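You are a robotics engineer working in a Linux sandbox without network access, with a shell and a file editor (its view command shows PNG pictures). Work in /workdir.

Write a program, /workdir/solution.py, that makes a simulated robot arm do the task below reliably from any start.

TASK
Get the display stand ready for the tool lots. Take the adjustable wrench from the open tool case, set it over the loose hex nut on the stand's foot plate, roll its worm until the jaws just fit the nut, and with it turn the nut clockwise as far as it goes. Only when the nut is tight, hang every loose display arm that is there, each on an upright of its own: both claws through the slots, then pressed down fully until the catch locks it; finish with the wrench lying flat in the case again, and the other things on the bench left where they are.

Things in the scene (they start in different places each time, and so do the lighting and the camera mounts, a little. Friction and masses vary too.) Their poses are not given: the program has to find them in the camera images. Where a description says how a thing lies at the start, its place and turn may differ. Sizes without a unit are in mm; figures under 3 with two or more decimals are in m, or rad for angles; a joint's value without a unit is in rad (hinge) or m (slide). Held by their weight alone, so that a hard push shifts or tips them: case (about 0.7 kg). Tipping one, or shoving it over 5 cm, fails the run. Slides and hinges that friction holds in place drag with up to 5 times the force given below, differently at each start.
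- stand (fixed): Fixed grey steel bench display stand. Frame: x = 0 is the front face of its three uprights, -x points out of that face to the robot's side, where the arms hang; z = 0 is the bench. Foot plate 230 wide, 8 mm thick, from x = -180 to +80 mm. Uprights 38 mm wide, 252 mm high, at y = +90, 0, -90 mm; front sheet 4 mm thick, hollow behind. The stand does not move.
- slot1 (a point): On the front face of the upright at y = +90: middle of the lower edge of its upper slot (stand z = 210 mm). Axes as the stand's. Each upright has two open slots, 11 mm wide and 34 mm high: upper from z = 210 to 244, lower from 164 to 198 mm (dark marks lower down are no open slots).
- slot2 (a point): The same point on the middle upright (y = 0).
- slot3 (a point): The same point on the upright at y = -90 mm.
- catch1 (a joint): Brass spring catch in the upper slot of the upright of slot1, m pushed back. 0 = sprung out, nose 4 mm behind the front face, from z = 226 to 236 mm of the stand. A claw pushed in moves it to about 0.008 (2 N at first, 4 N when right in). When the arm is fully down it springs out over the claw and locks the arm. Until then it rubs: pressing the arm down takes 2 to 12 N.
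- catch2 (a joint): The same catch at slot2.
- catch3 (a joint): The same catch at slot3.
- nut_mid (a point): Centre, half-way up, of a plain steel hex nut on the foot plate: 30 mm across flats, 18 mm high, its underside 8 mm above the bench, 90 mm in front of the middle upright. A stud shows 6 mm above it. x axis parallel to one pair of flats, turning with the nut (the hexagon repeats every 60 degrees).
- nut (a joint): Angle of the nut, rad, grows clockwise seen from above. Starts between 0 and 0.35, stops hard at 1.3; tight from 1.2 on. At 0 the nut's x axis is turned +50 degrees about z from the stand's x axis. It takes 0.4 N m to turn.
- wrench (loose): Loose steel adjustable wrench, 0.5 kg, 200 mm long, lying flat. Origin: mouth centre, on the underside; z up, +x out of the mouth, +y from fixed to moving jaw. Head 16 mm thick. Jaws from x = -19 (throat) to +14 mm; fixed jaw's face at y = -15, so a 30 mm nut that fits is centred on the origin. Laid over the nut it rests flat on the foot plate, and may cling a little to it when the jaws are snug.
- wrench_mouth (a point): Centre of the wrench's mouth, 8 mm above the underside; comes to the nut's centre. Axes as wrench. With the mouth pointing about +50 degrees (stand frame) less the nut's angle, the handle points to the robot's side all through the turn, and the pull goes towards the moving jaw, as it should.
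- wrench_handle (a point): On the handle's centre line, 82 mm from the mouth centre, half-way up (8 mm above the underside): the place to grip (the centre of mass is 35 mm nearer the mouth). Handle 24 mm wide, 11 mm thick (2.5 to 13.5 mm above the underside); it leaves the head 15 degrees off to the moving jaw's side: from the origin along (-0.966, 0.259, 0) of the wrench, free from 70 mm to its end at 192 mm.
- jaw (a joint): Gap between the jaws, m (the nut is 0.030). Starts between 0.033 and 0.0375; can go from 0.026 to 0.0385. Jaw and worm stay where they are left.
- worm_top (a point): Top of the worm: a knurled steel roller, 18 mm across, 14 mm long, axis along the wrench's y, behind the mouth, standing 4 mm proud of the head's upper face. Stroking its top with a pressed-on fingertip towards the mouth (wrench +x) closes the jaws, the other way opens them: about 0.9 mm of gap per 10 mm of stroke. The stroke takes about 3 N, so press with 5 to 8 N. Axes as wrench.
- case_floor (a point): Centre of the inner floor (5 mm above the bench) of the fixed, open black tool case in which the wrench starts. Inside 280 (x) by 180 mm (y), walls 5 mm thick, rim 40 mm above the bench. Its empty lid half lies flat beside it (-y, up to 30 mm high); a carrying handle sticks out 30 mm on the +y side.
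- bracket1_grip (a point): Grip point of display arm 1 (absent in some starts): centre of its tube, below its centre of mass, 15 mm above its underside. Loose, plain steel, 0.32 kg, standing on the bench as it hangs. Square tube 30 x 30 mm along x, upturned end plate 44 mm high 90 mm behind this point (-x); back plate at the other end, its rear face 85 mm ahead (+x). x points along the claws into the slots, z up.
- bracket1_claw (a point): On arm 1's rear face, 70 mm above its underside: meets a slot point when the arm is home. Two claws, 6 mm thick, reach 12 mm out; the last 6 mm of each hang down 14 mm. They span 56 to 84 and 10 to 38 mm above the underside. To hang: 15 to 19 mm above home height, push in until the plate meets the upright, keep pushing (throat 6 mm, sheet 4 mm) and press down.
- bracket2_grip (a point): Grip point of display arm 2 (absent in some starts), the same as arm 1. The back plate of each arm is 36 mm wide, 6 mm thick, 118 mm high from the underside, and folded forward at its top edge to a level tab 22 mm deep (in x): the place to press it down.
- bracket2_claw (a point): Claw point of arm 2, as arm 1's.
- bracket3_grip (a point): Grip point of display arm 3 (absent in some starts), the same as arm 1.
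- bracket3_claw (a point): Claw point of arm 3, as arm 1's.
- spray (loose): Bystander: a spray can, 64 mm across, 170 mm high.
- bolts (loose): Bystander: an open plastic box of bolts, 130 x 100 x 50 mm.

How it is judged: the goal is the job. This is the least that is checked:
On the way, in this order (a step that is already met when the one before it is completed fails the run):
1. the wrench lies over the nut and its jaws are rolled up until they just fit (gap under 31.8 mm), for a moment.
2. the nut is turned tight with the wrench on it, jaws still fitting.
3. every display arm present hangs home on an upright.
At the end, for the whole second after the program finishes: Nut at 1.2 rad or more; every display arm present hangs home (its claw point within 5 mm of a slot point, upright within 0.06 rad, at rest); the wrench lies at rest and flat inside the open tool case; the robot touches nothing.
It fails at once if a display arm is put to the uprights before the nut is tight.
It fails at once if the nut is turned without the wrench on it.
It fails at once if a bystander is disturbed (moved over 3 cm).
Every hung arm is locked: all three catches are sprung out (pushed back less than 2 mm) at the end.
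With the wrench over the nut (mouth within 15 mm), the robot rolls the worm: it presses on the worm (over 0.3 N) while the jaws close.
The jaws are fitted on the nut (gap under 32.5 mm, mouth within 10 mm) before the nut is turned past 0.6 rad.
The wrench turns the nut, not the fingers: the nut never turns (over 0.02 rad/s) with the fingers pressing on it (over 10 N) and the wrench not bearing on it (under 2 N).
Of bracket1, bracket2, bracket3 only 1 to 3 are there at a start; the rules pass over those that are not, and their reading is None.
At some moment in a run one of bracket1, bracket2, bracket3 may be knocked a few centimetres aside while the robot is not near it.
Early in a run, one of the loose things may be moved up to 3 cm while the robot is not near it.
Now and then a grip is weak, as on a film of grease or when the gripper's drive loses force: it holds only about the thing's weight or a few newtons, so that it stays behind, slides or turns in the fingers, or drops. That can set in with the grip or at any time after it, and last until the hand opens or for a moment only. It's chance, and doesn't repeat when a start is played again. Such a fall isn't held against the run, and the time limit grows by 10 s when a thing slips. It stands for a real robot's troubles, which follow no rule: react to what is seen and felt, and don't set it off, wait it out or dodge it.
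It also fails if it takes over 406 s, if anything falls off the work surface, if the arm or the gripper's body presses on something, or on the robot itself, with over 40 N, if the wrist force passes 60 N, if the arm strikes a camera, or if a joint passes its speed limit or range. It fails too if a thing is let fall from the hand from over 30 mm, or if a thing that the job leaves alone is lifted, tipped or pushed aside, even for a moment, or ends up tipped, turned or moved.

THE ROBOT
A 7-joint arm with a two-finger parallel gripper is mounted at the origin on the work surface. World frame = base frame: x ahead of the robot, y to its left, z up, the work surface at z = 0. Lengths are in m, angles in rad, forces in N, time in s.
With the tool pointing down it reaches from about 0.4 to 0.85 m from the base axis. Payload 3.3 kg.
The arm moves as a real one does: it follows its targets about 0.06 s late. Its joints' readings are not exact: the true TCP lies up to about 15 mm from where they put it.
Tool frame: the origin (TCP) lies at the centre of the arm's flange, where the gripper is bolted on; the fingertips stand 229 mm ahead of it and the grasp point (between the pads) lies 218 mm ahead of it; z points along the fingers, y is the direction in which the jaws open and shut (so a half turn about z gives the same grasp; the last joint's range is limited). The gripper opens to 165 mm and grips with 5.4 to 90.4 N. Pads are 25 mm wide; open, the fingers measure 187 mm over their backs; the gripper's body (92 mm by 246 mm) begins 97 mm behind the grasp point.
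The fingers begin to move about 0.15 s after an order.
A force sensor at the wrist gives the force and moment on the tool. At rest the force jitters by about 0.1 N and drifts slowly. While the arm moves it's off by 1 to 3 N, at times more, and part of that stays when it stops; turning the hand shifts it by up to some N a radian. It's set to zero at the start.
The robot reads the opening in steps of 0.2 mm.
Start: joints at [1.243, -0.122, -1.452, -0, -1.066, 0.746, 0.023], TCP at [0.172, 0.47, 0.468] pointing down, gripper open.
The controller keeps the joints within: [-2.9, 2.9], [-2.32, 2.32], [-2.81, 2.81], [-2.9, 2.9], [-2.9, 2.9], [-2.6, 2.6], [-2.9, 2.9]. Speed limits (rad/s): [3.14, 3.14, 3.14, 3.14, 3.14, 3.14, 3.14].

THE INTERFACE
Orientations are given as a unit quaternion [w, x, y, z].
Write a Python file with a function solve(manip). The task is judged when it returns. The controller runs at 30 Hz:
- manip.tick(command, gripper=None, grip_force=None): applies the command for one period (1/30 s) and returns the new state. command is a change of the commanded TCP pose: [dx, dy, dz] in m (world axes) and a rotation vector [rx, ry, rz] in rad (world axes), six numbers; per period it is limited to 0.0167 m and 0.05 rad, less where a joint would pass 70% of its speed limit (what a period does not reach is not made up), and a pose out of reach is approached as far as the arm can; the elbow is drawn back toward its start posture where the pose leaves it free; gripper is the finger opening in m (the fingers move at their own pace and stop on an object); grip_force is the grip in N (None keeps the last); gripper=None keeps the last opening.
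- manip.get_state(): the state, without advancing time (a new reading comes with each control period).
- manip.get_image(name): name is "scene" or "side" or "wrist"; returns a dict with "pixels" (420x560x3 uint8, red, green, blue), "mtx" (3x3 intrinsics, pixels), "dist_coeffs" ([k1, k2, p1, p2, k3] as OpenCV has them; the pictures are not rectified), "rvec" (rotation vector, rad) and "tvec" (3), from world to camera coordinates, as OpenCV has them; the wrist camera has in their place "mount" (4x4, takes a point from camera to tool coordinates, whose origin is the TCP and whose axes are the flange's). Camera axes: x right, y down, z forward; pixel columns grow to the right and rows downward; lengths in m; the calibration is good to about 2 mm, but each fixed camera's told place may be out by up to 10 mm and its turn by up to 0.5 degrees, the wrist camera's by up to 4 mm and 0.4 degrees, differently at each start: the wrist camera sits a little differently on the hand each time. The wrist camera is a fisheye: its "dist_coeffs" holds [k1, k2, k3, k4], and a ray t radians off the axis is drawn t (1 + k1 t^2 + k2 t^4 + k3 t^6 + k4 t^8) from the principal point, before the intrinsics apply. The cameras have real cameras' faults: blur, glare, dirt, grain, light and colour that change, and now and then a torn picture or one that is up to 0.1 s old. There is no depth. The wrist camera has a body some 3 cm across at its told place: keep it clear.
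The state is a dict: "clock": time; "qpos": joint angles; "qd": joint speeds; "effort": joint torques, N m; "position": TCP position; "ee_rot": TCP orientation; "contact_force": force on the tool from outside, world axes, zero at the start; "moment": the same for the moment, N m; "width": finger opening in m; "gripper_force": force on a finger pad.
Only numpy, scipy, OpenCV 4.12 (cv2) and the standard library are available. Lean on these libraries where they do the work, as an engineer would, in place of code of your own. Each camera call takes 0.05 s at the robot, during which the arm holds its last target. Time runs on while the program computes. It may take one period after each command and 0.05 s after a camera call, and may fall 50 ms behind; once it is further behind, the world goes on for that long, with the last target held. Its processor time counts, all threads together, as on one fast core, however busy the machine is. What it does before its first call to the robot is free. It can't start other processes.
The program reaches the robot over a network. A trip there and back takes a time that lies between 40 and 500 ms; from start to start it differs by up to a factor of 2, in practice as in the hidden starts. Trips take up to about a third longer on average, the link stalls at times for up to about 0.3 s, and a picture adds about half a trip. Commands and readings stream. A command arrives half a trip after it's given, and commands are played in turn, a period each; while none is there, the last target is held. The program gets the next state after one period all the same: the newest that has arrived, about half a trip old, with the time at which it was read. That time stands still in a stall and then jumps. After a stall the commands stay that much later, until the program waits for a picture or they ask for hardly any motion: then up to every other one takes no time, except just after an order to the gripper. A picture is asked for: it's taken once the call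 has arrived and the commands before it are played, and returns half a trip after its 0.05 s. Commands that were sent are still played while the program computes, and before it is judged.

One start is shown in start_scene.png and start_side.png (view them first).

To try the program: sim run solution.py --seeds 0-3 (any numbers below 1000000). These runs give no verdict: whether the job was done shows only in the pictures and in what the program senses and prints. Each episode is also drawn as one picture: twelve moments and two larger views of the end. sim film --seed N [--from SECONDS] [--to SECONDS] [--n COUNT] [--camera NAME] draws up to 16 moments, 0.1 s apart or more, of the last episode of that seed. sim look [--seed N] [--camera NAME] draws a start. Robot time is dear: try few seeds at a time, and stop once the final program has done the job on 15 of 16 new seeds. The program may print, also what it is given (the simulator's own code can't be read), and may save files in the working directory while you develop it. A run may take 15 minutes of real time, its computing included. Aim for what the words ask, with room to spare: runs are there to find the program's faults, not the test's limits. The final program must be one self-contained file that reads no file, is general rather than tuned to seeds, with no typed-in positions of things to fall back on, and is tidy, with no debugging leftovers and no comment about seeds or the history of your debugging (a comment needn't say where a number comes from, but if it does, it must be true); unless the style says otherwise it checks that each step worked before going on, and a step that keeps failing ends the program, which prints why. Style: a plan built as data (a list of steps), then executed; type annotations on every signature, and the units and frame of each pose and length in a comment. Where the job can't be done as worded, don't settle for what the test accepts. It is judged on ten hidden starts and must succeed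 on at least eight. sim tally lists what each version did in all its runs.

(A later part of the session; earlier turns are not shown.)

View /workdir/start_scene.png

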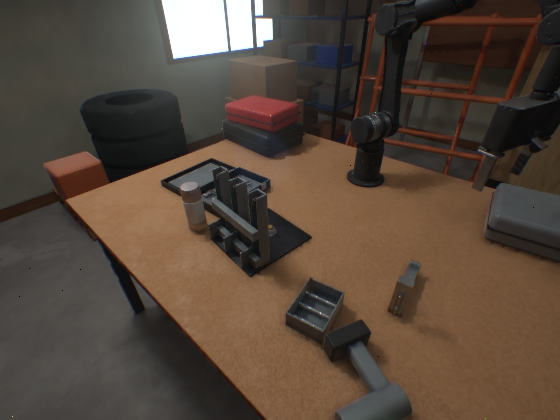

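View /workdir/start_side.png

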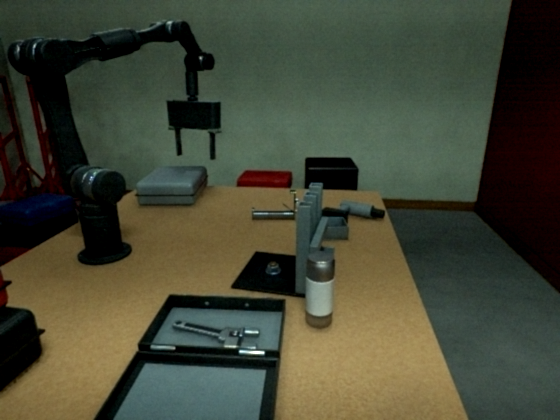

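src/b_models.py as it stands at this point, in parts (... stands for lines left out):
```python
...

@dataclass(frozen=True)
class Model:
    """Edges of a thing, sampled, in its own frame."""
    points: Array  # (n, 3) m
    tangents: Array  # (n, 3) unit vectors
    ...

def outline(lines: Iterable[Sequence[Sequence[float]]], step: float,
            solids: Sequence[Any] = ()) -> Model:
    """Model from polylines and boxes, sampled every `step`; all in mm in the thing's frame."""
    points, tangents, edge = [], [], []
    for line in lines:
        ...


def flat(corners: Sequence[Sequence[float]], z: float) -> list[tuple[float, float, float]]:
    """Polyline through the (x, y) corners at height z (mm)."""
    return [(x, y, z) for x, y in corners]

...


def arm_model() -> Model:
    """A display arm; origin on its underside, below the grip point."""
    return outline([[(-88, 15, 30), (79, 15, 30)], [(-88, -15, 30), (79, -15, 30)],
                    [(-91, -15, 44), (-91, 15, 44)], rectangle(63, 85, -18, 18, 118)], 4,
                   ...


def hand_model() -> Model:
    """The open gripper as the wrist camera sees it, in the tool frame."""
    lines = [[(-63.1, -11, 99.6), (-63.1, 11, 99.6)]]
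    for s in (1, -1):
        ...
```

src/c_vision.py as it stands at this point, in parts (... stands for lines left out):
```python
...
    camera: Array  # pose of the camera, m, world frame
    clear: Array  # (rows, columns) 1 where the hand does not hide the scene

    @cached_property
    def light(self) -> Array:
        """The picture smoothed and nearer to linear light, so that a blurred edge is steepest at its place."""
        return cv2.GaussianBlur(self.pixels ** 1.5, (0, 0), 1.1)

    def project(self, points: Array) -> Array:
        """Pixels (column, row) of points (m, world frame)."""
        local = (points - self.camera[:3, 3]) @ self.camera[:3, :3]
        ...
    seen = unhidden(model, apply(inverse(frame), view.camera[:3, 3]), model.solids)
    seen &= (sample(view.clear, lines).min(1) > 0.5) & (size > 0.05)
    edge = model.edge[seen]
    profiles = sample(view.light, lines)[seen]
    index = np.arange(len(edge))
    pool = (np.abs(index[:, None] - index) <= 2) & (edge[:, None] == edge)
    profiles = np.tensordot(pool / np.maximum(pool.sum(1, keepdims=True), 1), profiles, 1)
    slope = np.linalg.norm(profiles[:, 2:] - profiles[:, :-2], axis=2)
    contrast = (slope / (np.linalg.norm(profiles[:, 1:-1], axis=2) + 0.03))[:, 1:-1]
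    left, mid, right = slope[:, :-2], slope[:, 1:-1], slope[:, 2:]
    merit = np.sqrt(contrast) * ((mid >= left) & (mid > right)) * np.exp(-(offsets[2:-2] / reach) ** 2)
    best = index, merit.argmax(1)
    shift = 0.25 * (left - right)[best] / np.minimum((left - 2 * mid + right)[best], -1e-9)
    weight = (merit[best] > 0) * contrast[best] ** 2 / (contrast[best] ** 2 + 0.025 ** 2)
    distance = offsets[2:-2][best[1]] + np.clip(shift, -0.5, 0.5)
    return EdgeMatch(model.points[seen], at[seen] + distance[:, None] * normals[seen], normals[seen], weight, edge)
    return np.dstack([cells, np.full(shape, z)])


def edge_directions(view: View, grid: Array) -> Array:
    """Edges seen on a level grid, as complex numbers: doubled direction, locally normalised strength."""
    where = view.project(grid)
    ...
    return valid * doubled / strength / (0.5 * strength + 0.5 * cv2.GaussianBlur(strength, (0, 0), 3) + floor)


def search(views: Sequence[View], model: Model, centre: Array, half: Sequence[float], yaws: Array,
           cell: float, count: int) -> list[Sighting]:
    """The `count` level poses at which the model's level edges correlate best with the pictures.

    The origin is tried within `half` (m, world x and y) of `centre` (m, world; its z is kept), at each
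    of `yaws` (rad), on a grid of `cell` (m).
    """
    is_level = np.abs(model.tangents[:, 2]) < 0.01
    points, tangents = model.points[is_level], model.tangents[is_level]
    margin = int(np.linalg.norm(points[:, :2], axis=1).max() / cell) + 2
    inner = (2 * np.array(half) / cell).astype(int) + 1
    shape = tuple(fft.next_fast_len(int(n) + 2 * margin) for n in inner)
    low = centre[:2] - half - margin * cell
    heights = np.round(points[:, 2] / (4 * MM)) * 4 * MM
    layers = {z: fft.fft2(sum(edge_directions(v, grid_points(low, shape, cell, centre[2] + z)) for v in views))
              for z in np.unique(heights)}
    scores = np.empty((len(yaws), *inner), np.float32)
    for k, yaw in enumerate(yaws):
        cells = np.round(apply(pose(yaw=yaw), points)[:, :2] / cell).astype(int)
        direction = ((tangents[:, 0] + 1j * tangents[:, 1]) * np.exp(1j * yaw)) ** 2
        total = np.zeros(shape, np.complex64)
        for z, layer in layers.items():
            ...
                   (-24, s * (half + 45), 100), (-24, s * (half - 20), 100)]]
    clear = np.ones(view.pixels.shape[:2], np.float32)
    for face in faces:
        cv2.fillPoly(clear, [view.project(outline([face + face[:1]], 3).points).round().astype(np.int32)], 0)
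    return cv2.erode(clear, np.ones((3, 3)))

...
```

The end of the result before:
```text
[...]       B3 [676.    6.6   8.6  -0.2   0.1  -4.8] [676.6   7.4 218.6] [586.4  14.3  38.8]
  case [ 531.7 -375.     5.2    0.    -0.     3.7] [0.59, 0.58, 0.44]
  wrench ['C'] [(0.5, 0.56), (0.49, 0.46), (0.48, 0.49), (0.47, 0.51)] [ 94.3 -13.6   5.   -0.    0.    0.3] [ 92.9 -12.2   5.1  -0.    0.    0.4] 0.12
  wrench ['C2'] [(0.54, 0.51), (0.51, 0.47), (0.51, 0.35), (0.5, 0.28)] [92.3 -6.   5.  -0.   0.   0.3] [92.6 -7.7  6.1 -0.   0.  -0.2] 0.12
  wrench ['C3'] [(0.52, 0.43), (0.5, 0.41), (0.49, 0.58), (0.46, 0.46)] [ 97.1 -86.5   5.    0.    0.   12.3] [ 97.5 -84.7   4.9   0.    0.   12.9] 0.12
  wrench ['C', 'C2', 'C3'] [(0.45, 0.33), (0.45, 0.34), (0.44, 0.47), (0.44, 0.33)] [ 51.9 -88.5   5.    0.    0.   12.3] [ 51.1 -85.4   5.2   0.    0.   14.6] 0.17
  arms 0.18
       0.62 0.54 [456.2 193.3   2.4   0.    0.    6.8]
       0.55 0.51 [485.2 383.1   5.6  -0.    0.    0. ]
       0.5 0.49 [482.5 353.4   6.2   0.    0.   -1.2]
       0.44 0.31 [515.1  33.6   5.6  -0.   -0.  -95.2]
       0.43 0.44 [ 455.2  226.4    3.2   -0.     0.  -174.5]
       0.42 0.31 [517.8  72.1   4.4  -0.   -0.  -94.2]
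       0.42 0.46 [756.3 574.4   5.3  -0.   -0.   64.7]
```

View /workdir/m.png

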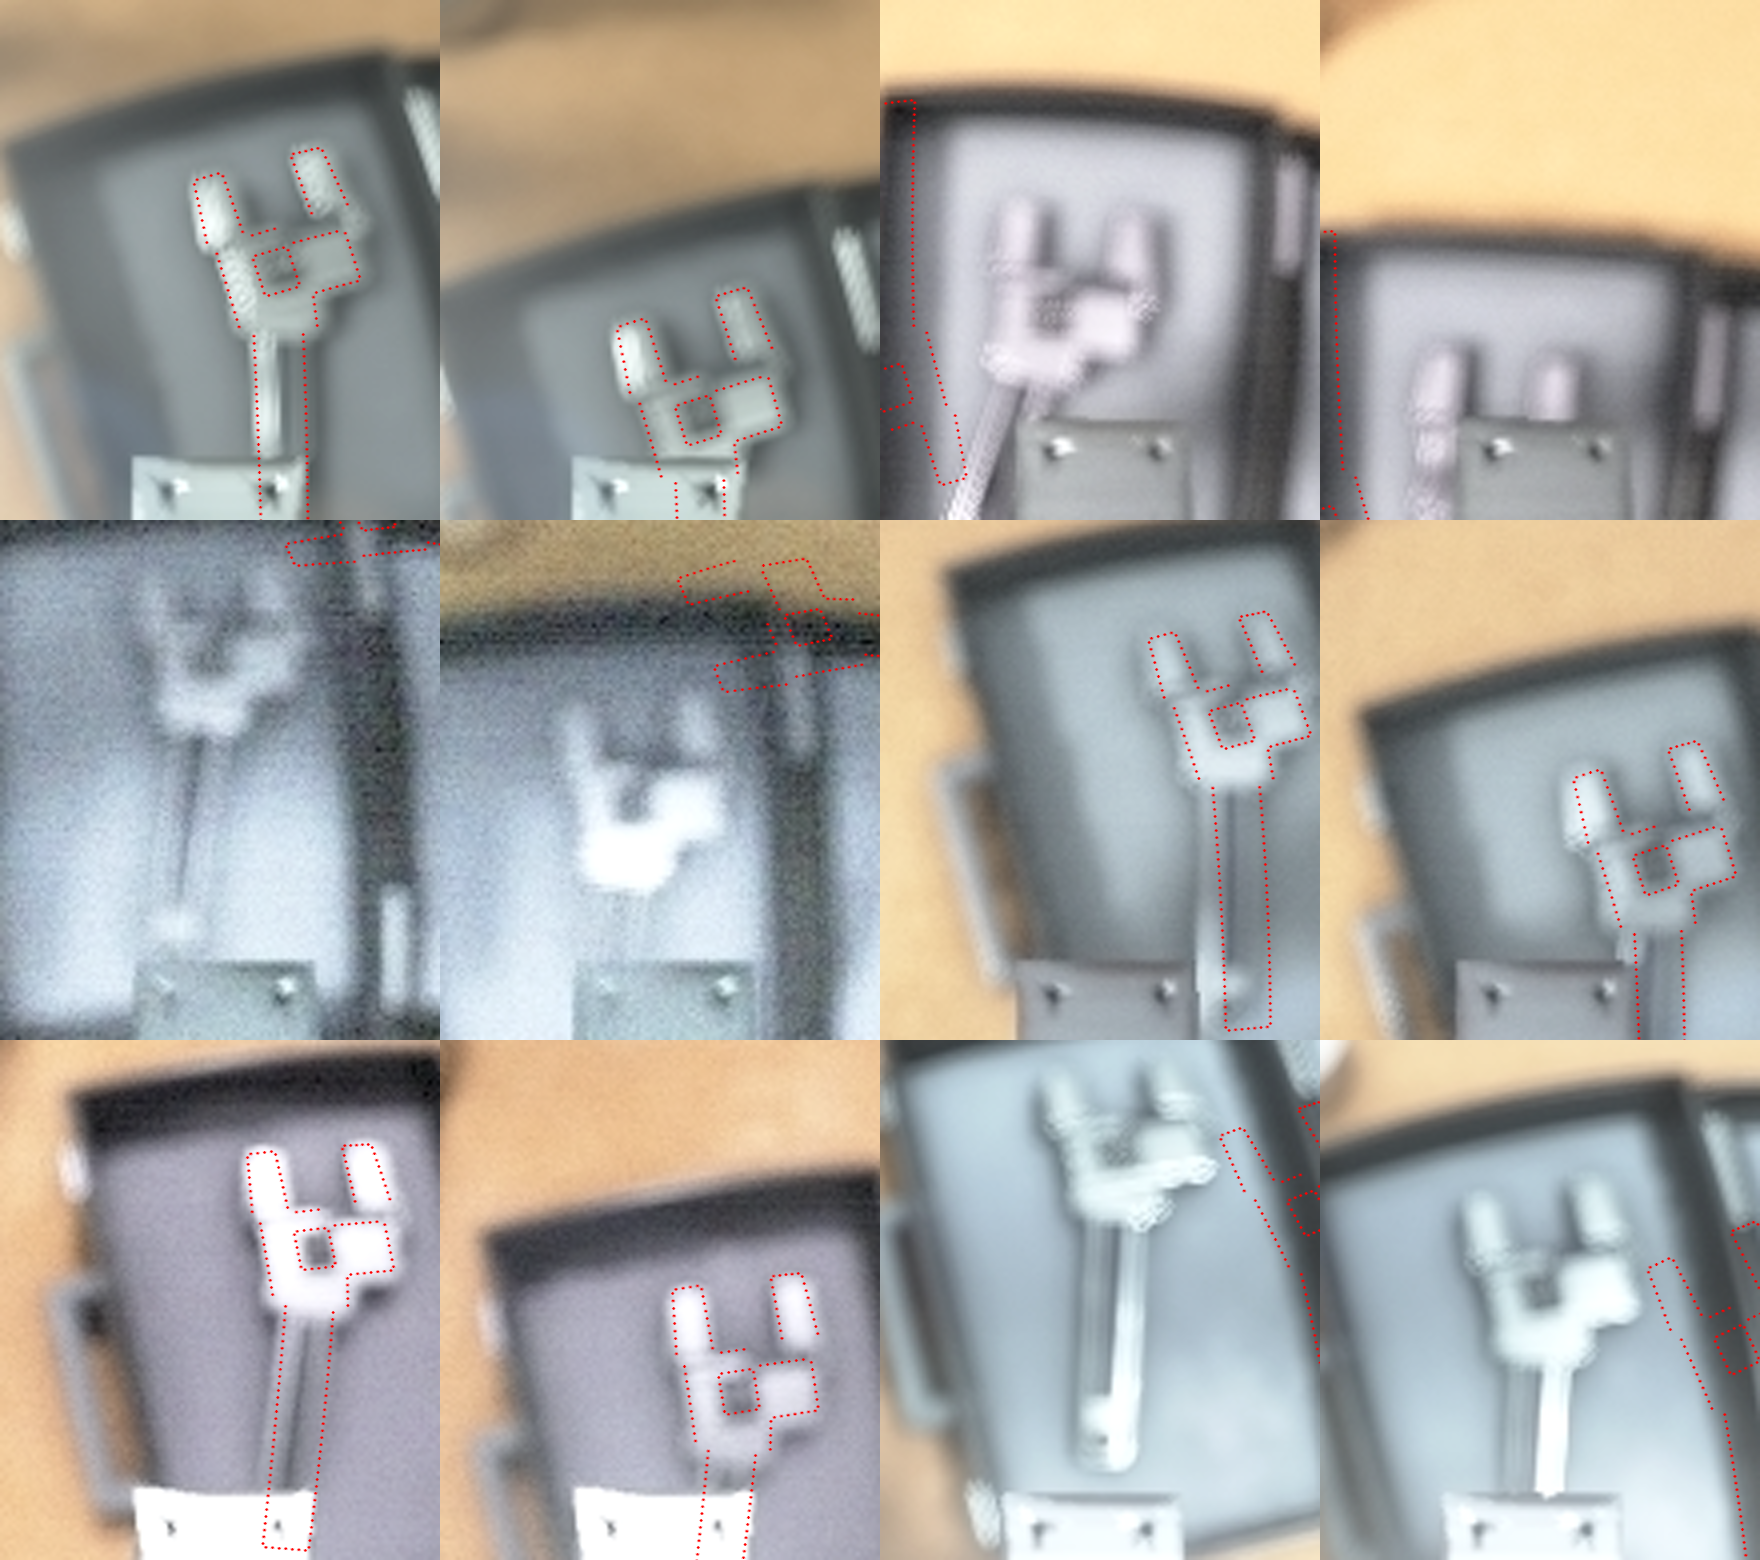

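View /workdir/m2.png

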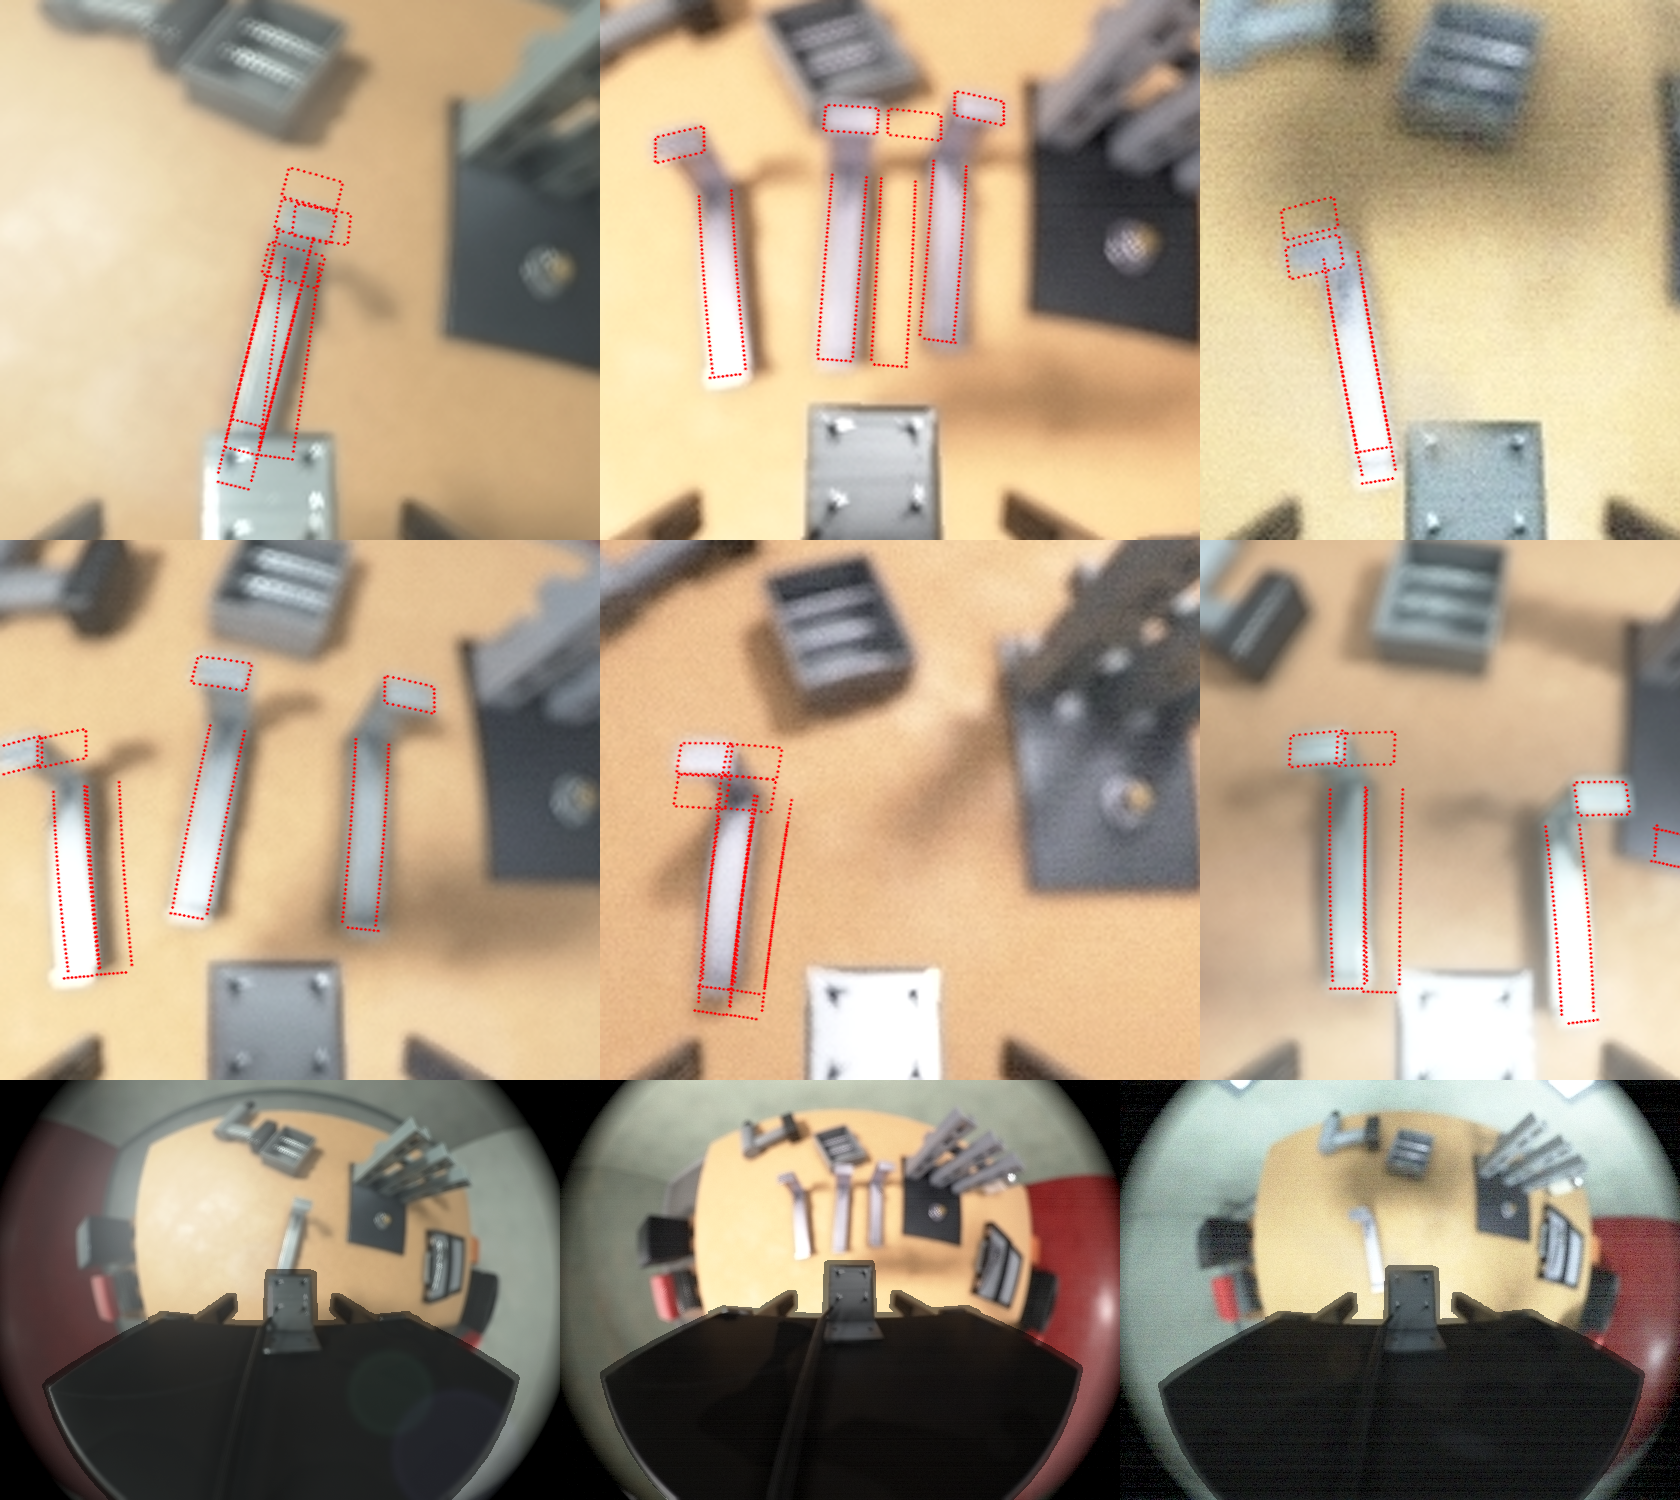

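```bash
cd /workdir; cat > src/b_models.py <<'E'
# ---------------------------------------------------------------- outline models

Line = Sequence[Sequence[float]]  # corners of a polyline, mm
Cue = tuple[float, float, float]  # weights of log red, green, blue that rise from the surroundings into a thing
BRIGHT: Cue = (0.0, 0.4, 0.6)
STEEL: Cue = (-0.75, 0.0, 1.0)  # greyer than the bench, brighter than the foot plate
DULL: Cue = (-1.0, 0.0, 0.7)  # greyer and darker than the bench


@dataclass(frozen=True)
class Model:
    """Edges of a thing, sampled, in its own frame."""
    points: Array  # (n, 3) m
    tangents: Array  # (n, 3) unit vectors
    edge: Array  # (n,) which edge each sample is on
    signed: Array  # (n,) True on level edges where, seen from above, the cue rises to the left
    cue: Cue
    solids: Array  # (k, 2, 3) m, low and high corners of the boxes that hide edges


def outline(signed: Sequence[Line], plain: Sequence[Line], step: float, cue: Cue = BRIGHT,
            solids: Sequence[Line] = ()) -> Model:
    """Model from polylines and boxes, sampled every `step`; all in mm in the thing's frame."""
    points, tangents, edge, sign = [], [], [], []
    for k, line in enumerate([*signed, *plain]):
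        corners = np.array(line, float)
        for a, b in zip(corners, corners[1:]):
            length = np.linalg.norm(b - a)
            count = max(2, round(length / step))
            points.append(a + np.outer((np.arange(count) + 0.5) / count, b - a))
            tangents.append(np.tile((b - a) / length, (count, 1)))
            edge.append(np.full(count, len(edge)))
            sign.append(np.full(count, k < len(signed)))
    return Model(np.vstack(points) * MM, np.vstack(tangents), np.concatenate(edge), np.concatenate(sign), cue,
                 np.array(solids, float).reshape(-1, 2, 3) * MM)


def flat(corners: Line, z: float) -> Line:
    """Polyline through the (x, y) corners at height z (mm)."""
    return [(x, y, z) for x, y in corners]


def rectangle(x0: float, x1: float, y0: float, y1: float, z: float) -> Line:
    """Closed level rectangle (mm), anticlockwise."""
    return flat([(x0, y0), (x1, y0), (x1, y1), (x0, y1), (x0, y0)], z)


def stand_model() -> Model:
    plate = flat([(0, 115), (-180, 115), (-180, -115), (0, -115)], 8)
    lines, solids = [], []
    for y in (90, 0, -90):
        lines += [[(0, y + side, 60), (0, y + side, 250)] for side in (-19, 19)]
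        lines += [[(2, y + side, 252), (40, y + side, 252)] for side in (-17.5, 17.5)]
        lines += [[(0, y + side, z), (0, y + side, z + 34)] for side in (-5.5, 5.5) for z in (164, 210)]
        solids.append([(0, y - 19, 8), (40, y + 19, 252)])
    return outline([plate], lines, 5, DULL, solids)


def case_model() -> Model:
    return outline([flat([(145, -95), (145, 95), (-145, 95), (-145, -95)], 40),
                    flat([(-145, -100), (-145, -294), (145, -294), (145, -100)], 30)], [], 8, DULL)


HANDLE_TURN = -15 * DEG  # rad, wrench frame: direction from the handle's end to the mouth


def wrench_model() -> Model:
    handle = apply(pose(yaw=HANDLE_TURN), flat([(-74, 12), (-192, 12), (-192, -12), (-74, -12)], 13.5))
    head = [[(-19, -34), (14, -31), (14, -15), (-19, -15)],  # fixed jaw
            [(-19, 20), (14, 20), (14, 35), (-19, 38)],  # moving jaw, in the middle of its starting range
            [(-22, 36), (-62, 38), (-72, 0), (-55, -3), (-55, -28), (-29, -28), (-29, 0)],
            [(-20, 3), (-20, 18)]]
    window = rectangle(-50, -30, 2, 19.5, 16)[::-1]
    return outline([handle, window] + [flat(line, 16) for line in head], [], 3.5, BRIGHT)


def arm_model() -> Model:
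    """A display arm; origin on its underside, below the grip point."""
    return outline([[(-88, -15, 30), (70, -15, 30)], [(70, 15, 30), (-88, 15, 30)],
                    [(-94, 15, 44), (-94, -15, 44)], rectangle(63, 85, -18, 18, 118)], [], 3.5, STEEL,
                   [[(63, -18, 114), (85, 18, 118)]])


def hand_model() -> Model:
    """The open gripper as the wrist camera sees it, in the tool frame."""
    lines = [[(-63.1, -11, 99.6), (-63.1, 11, 99.6)]]
    for s in (1, -1):
        lines += [[(-22.5, s * 25, 109.2), (-22.5, s * 42, 109.2)],  # body
                  [(-22.5, s * 120.3, 101.2), (-21.9, s * 130.4, 0.4)],
                  [(-21.9, s * 110.3, -4.6), (-21.9, s * 60, -4.6)],
                  [(-12.1, s * 90.2, 222), (-12.1, s * 96, 145)],  # finger
                  [(-8, s * 85.4, 229), (6, s * 85.4, 229)],
                  [(11.6, s * 85.4, 222), (11.6, s * 85.4, 192)]]
    return outline([], lines, 4)


STAND, CASE, WRENCH, ARM, HAND = stand_model(), case_model(), wrench_model(), arm_model(), hand_model()


E
python3 - <<'E'
s=open('src/c_vision.py').read()
s=s.replace('''    def project(''','''    @cached_property
    def logs(self) -> Array:
        """Smoothed logarithm of each colour, whose differences do not depend on the exposure."""
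        return np.log(cv2.GaussianBlur(self.pixels, (0, 0), 0.9) + 0.04)

    def project(''')
a=s.index("    profiles = sample(view.light");b=s.index("    left, mid, right")
s=s[:a]+'''    index = np.arange(len(edge))
    pool = (np.abs(index[:, None] - index) <= 2) & (edge[:, None] == edge)
    pool = pool / np.maximum(pool.sum(1, keepdims=True), 1)
    colours = np.tensordot(pool, sample(view.light, lines)[seen], 1)
    cues = pool @ (sample(view.logs, lines)[seen] @ model.cue)
    signed = model.signed[seen, None]
    slope = np.where(signed, np.maximum(cues[:, 2:] - cues[:, :-2], 0),
                     np.linalg.norm(colours[:, 2:] - colours[:, :-2], axis=2))
    contrast = (slope / np.where(signed, 0.7, np.linalg.norm(colours[:, 1:-1], axis=2) + 0.03))[:, 1:-1]
'''+s[b:]
a=s.index("def edge_directions");b=s.index("def search")
s=s[:a]+'''def cue_gradient(view: View, cue: Cue, grid: Array) -> Array:
    """Gradient of the cue over a level grid, as x + iy, with its strength evened out."""
    where = view.project(grid)
    valid = cv2.erode((sample(view.clear, where) > 0.5).astype(np.float32), np.ones((5, 5)))
    image = cv2.GaussianBlur(sample(view.logs, where) @ np.float32(cue), (0, 0), 0.7)
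    gradient = valid * (cv2.Sobel(image, -1, 0, 1) + 1j * cv2.Sobel(image, -1, 1, 0))
    strength = np.abs(gradient)
    floor = 0.02 + (1.5 * np.median(strength[valid > 0]) if valid.any() else 0)
    return gradient / (0.5 * strength + 0.5 * cv2.GaussianBlur(strength, (0, 0), 3) + floor)


'''+s[b:]
s=s.replace('''    is_level = np.abs(model.tangents[:, 2]) < 0.01
    points, tangents = model.points[is_level], model.tangents[is_level]''','''    points, tangents = model.points[model.signed], model.tangents[model.signed]''')
s=s.replace('''    layers = {z: fft.fft2(sum(edge_directions(v, grid_points(low, shape, cell, centre[2] + z)) for v in views))
              for z in np.unique(heights)}''','''    grids = {z: grid_points(low, shape, cell, centre[2] + z) for z in np.unique(heights)}
    layers = {z: fft.fft2(sum(cue_gradient(v, model.cue, grid) for v in views)) for z, grid in grids.items()}''')
s=s.replace("direction = ((tangents[:, 0] + 1j * tangents[:, 1]) * np.exp(1j * yaw)) ** 2","direction = 1j * (tangents[:, 0] + 1j * tangents[:, 1]) * np.exp(1j * yaw)")
s=s.replace("model's level edges","model's signed edges").replace("outline([face + face[:1]], 3)","outline([], [face + face[:1]], 3)")
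open('src/c_vision.py','w').write(s)
E
python3 t.py
```

View /workdir/m.png

```text
2 [-71.9   6.3  18.4 -12.2   0.1 -90.3]
  stand [668.4 -17.6  -2.5  -0.2  -0.4  -5.2] 0.41
      B [668.1 -17.9  -1.9  -0.3  -0.6  -5.2] [666.1 -16.8 208.1] [578.2  -9.7  27.2]
      B2 [664.4 -17.6  -4.4  -0.3  -0.5  -5.5] [662.5 -16.5 205.6] [574.5  -8.9  24.8]
      B3 [665.  -16.6   5.3  -0.2  -0.5  -5.5] [663.1 -15.9 215.3] [575.1  -8.   34.4]
  case [ 453.6 -370.8   -2.9   -0.     0.     6.4] [0.85, 0.46, 0.46]
  wrench ['C'] [(0.62, 0.58), (0.42, 0.35), (0.38, 0.28), (0.36, 0.35)] [ 93.6 -18.1   5.    0.   -0.    1.6] [ 94.9 -18.9   5.3   0.   -0.    1.4] 0.15
  wrench ['C2'] [(0.58, 0.47), (0.35, 0.24), (0.34, 0.26), (0.32, 0.22)] [ 93.6 -18.1   5.    0.   -0.    1.6] [ 95.1 -16.3   5.2   0.   -0.    1.9] 0.16
  wrench ['C3'] [(0.37, 0.58), (0.33, 0.22), (0.3, 0.24), (0.3, 0.23)] [ 93.8 -15.6   5.    0.   -0.    5.6] [ 93.7 -16.8   5.3   0.   -0.    5.2] 0.15
  wrench ['C', 'C2', 'C3'] [(0.52, 0.51), (0.32, 0.21), (0.3, 0.24), (0.3, 0.23)] [ 93.6 -18.1   5.    0.   -0.    1.6] [ 94.8 -18.2   5.7   0.   -0.    1.7] 0.19
  arms 0.22
       0.77 0.45 [481.5 284.3  -1.1   0.   -0.  -14.6]
       0.69 0.36 [508.8 278.   -1.7   0.    0.  163.6]
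       0.5 0.36 [758.8  35.3  -2.4   0.   -0.  -43.2]
       0.46 0.32 [507.5  -2.5  -1.8   0.    0.   86.4]
       0.45 0.3 [801.2  -3.8  -2.3   0.   -0.  136. ]
       0.4 0.32 [509.7  31.8  -1.6   0.    0.   86.5]
       0.4 0.21 [636.3  91.5  -3.1  -0.    0.   -4.5]
5 [-66.    5.5  15.9 -12.1  -0.  -90. ]
  stand [687.7   3.2   4.8  -0.3  -0.4  -3.2] 0.44
      B [693.2   3.5  -5.7  -0.2  -0.7  -3.2] [690.6   4.4 204.3] [603.    8.7  23.2]
      B2 [684.9   4.7  -5.4  -0.2  -0.6  -3.2] [682.7   5.6 204.5] [594.7  10.   23.6]
      B3 [686.8   5.5  10.5  -0.1  -0.5  -4.3] [685.1   6.1 220.5] [596.9  12.4  39.8]
  case [ 444.6 -321.1    1.3    0.1    0.   -13.6] [0.61, 0.28, 0.24]
  wrench ['C'] [(0.33, 0.32), (0.32, 0.33), (0.32, 0.5), (0.31, 0.35)] [ -44.1  -51.8    5.     0.1   -0.  -170.4] [ -45.1  -52.4    5.     0.1   -0.  -170.8] 0.14
  wrench ['C2'] [(0.48, 0.46), (0.38, 0.31), (0.38, 0.29), (0.37, 0.34)] [80.  -1.2  5.  -0.1 -0.  -6.4] [82.8  0.2  5.3 -0.1 -0.  -3.5] 0.15
  wrench ['C3'] [(0.3, 0.21), (0.26, 0.25), (0.26, 0.17), (0.25, 0.18)] [ 96.7 -38.4   5.    0.    0.1 113.6] [100.9 -37.3   4.9   0.    0.  113. ] 0.15
  wrench ['C', 'C2', 'C3'] [(0.3, 0.21), (0.29, 0.42), (0.27, 0.26), (0.27, 0.19)] [ 99.7 -40.2   5.    0.    0.1 113.6] [104.  -38.5   5.5   0.    0.1 112. ] 0.19
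  arms 0.21
       0.9 0.65 [563.2 216.3   5.9   0.   -0.   -1.7]
       0.87 0.52 [545.4 304.7   5.7   0.    0.   -5. ]
       0.81 0.47 [533.7 409.6   5.1  -0.    0.    1.8]
       0.65 0.42 [587.3 300.9   5.8  -0.    0.   -5.5]
       0.64 0.46 [602.5 215.2   5.5  -0.    0.   -1.7]
       0.58 0.3 [ 491.8  408.1    5.4   -0.     0.  -179.3]
       0.48 0.25 [654.9 200.9   4.5   0.   -0.  -13.1]
6 [-69.2   6.9  21.3 -12.1   0.2 -89.9]
  stand [709.3 -36.5   1.7  -0.2  -0.3  -1.3] 0.41
      B [710.3 -37.1  -6.8  -0.3  -0.4  -1.1] [708.8 -36.1 203.2] [620.1 -35.3  22.6]
      B2 [702.7 -39.6  -4.   -0.5  -0.6  -1.3] [700.4 -37.9 206. ] [612.4 -37.3  25. ]
      B3 [706.1 -37.5  -3.6  -0.   -0.6  -1.8] [704.1 -37.3 206.4] [615.9 -34.6  25.5]
  case [ 524.4 -322.8   -2.5    0.     0.    -6.7] [0.7, 0.3, 0.26]
  wrench ['C'] [(0.33, 0.28), (0.27, 0.24), (0.26, 0.25), (0.26, 0.26)] [ 86.6 -30.1   5.   -0.    0.   18.7] [ 84.4 -30.3   5.   -0.   -0.   17.8] 0.13
  wrench ['C2'] [(0.36, 0.35), (0.31, 0.23), (0.3, 0.25), (0.3, 0.3)] [ 89.1 -29.8   5.   -0.   -0.   10.7] [ 86.7 -29.    5.3  -0.   -0.   10.3] 0.14
  wrench ['C3'] [(0.39, 0.41), (0.28, 0.21), (0.28, 0.34), (0.27, 0.25)] [ 91.6 -29.5   5.   -0.   -0.    6.7] [ 93.3 -28.5   5.2  -0.   -0.    7. ] 0.14
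  wrench ['C', 'C2', 'C3'] [(0.32, 0.32), (0.27, 0.24), (0.25, 0.24), (0.25, 0.21)] [ 89.4 -32.3   5.   -0.   -0.    2.7] [ 91.9 -30.1   5.7  -0.   -0.    5. ] 0.19
  arms 0.2
       0.73 0.41 [453.2 372.7   1.    0.   -0.    6.3]
       0.63 0.36 [ 482.4  375.3    1.3   -0.     0.  -170.9]
       0.46 0.2 [747.  -94.1   2.   -0.    0.  -54.9]
       0.42 0.29 [544.8 -23.    1.3  -0.    0.  -91. ]
       0.41 0.19 [742.8  14.4   1.9   0.   -0.  -52.5]
       0.4 0.31 [545.1   4.3   1.1  -0.   -0.  -91.7]
       0.39 0.27 [617.5 -87.5   2.4   0.    0.   -3.9]
9 [-69.9   6.   19.5 -12.5  -0.2 -89.9]
  stand [682.9 -39.8 -11.2  -0.2  -0.4   4.9] 0.47
      B [686.  -40.4 -12.5  -0.4  -0.7   5.3] [683.4 -39.3 197.5] [596.  -48.6  16.4]
      B2 [680.9 -39.   -7.2  -0.5  -0.6   4.9] [678.7 -37.2 202.8] [590.9 -46.4  21.9]
      B3 [681.6 -39.1  -9.   -0.3  -0.6   4.7] [679.3 -38.4 201. ] [591.6 -46.4  20. ]
  case [ 489.2 -403.3   -8.8   -0.     0.     5.2] [0.81, 0.57, 0.46]
  wrench ['C'] [(0.51, 0.48), (0.39, 0.22), (0.37, 0.33), (0.35, 0.32)] [ 85.3 -27.8   5.    0.   -0.   -1.2] [ 83.4 -28.2   5.    0.   -0.   -1.2] 0.13
  wrench ['C2'] [(0.42, 0.37), (0.35, 0.25), (0.31, 0.21), (0.3, 0.2)] [ 85.3 -27.8   5.    0.   -0.   -1.2] [ 84.  -27.6   5.4   0.   -0.   -1.5] 0.14
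  wrench ['C3'] [(0.4, 0.41), (0.34, 0.23), (0.32, 0.24), (0.31, 0.23)] [ 83.1 -25.1   5.    0.   -0.   -1.2] [ 81.6 -24.2   5.4   0.   -0.   -1.7] 0.14
  wrench ['C', 'C2', 'C3'] [(0.43, 0.38), (0.32, 0.25), (0.3, 0.2), (0.29, 0.24)] [ 82.9 -27.6   5.    0.   -0.   -1.2] [ 82.5 -26.8   5.9   0.   -0.   -1.2] 0.2
  arms 0.22
       0.94 0.49 [533.8 198.2 -11.2   0.   -0.   -4.2]
       0.91 0.45 [544.4 329.6 -11.8  -0.   -0.   -8.9]
       0.85 0.39 [494.5 453.2 -11.5  -0.   -0.    2.8]
       0.67 0.37 [600.5 320.4 -11.3   0.   -0.   -8.5]
       0.43 0.34 [523.5 -40.2 -11.   -0.    0.   95.8]
       0.43 0.21 [ 795.   485.   -10.9    0.    -0.  -121.8]
       0.43 0.27 [689.5 302.7 -10.    0.    0.  167.5]
14 [-71.3   6.3  17.9 -12.2   0.2 -90. ]
  stand [671.4  26.4  -8.7  -0.2  -0.5   5.3] 0.52
      B [673.2  25.7  -8.1  -0.3  -0.6   5.4] [670.8  26.8 201.8] [583.2  17.5  20.9]
      B2 [670.8  26.2  -7.4  -0.3  -0.7   5. ] [668.1  27.  202.6] [580.8  18.6  21.4]
      B3 [668.5  25.8  -6.4  -0.1  -0.7   4.6] [665.9  26.1 203.6] [578.5  18.6  22.5]
  case [ 482.6 -398.1   -8.5   -0.    -0.     2.4] [0.71, 0.52, 0.39]
  wrench ['C'] [(0.52, 0.41), (0.38, 0.24), (0.37, 0.24), (0.36, 0.41)] [ 94.2 -21.5   5.    0.    0.   -6.4] [ 95.7 -18.8   5.1   0.    0.   -5.3] 0.14
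  wrench ['C2'] [(0.55, 0.38), (0.42, 0.27), (0.37, 0.29), (0.37, 0.35)] [ 91.7 -21.4   5.    0.    0.   -6.4] [ 96.3 -17.9   5.3   0.    0.   -4.7] 0.15
  wrench ['C3'] [(0.56, 0.49), (0.39, 0.24), (0.37, 0.29), (0.35, 0.23)] [ 89.4 -16.3   5.    0.    0.   -2.4] [ 91.2 -15.9   5.7   0.    0.   -2.9] 0.15
  wrench ['C', 'C2', 'C3'] [(0.51, 0.4), (0.39, 0.24), (0.35, 0.28), (0.33, 0.2)] [ 89.3 -18.8   5.    0.    0.   -6.4] [ 88.7 -16.6   5.3   0.    0.   -5.1] 0.2
  arms 0.21
       0.96 0.5 [482.5 401.7  -8.1  -0.    0.   -7.3]
       0.45 0.3 [512.2  11.5  -8.8  -0.   -0.   97.3]
       0.44 0.29 [694.9 258.   -8.4   0.    0.  -74.5]
       0.43 0.32 [508.6  44.   -9.   -0.   -0.  -84.1]
       0.42 0.29 [735.1  68.4  -9.    0.    0.  -83.3]
       0.41 0.29 [ 737.7  118.    -9.7   -0.    -0.  -156. ]
       0.41 0.3 [503.5  87.4  -8.9  -0.    0.   97.8]
16 [-71.4   5.3  20.3 -12.2   0.2 -90.2]
  stand [682.2   7.6   3.8  -0.2  -0.1  -6. ] 0.47
      B [685.1   5.6  -2.3  -0.4  -0.3  -5.6] [684.    7.  207.7] [595.4  14.5  27.2]
      B2 [681.4   7.1   3.   -0.3  -0.5  -5.5] [679.8   8.3 213. ] [591.6  15.9  32.3]
      B3 [677.8   7.6  12.2  -0.   -0.2  -5.8] [677.1   7.8 222.2] [588.2  16.7  41.9]
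  case [ 528.  -370.8    1.7    0.     0.     3.8] [0.71, 0.4, 0.24]
  wrench ['C'] [(0.53, 0.46), (0.33, 0.26), (0.33, 0.24), (0.32, 0.19)] [ 93.8 -21.3   5.   -0.   -0.    0.2] [ 92.1 -17.9   4.9  -0.   -0.    0.2] 0.14
  wrench ['C2'] [(0.63, 0.44), (0.35, 0.25), (0.33, 0.19), (0.32, 0.16)] [ 96.9 -11.5   5.   -0.   -0.    0.2] [ 98.3 -12.8   5.6  -0.   -0.    0.2] 0.15
  wrench ['C3'] [(0.57, 0.51), (0.35, 0.23), (0.31, 0.16), (0.31, 0.19)] [ 96.8 -14.    5.   -0.   -0.    0.2] [ 98.7 -12.7   5.5  -0.   -0.    1.2] 0.15
  wrench ['C', 'C2', 'C3'] [(0.52, 0.39), (0.3, 0.24), (0.29, 0.25), (0.29, 0.17)] [ 96.8 -14.    5.   -0.   -0.    0.2] [ 99.3 -13.1   5.8  -0.   -0.    0.5] 0.21
  arms 0.2
       0.83 0.43 [455.  191.9   3.2   0.   -0.    6.6]
       0.6 0.32 [ 422.5  188.5    4.6   -0.    -0.  -174.6]
       0.52 0.28 [486.7 361.7   6.   -0.   -0.    2.8]
       0.49 0.28 [512.8  14.4   3.4   0.   -0.   84.7]
       0.47 0.29 [ 771.1  551.5    3.9    0.    -0.  -114.4]
       0.47 0.2 [ 759.   525.8    5.    -0.    -0.  -135.6]
       0.4 0.22 [519.5  78.6   3.9  -0.   -0.   83.8]
```

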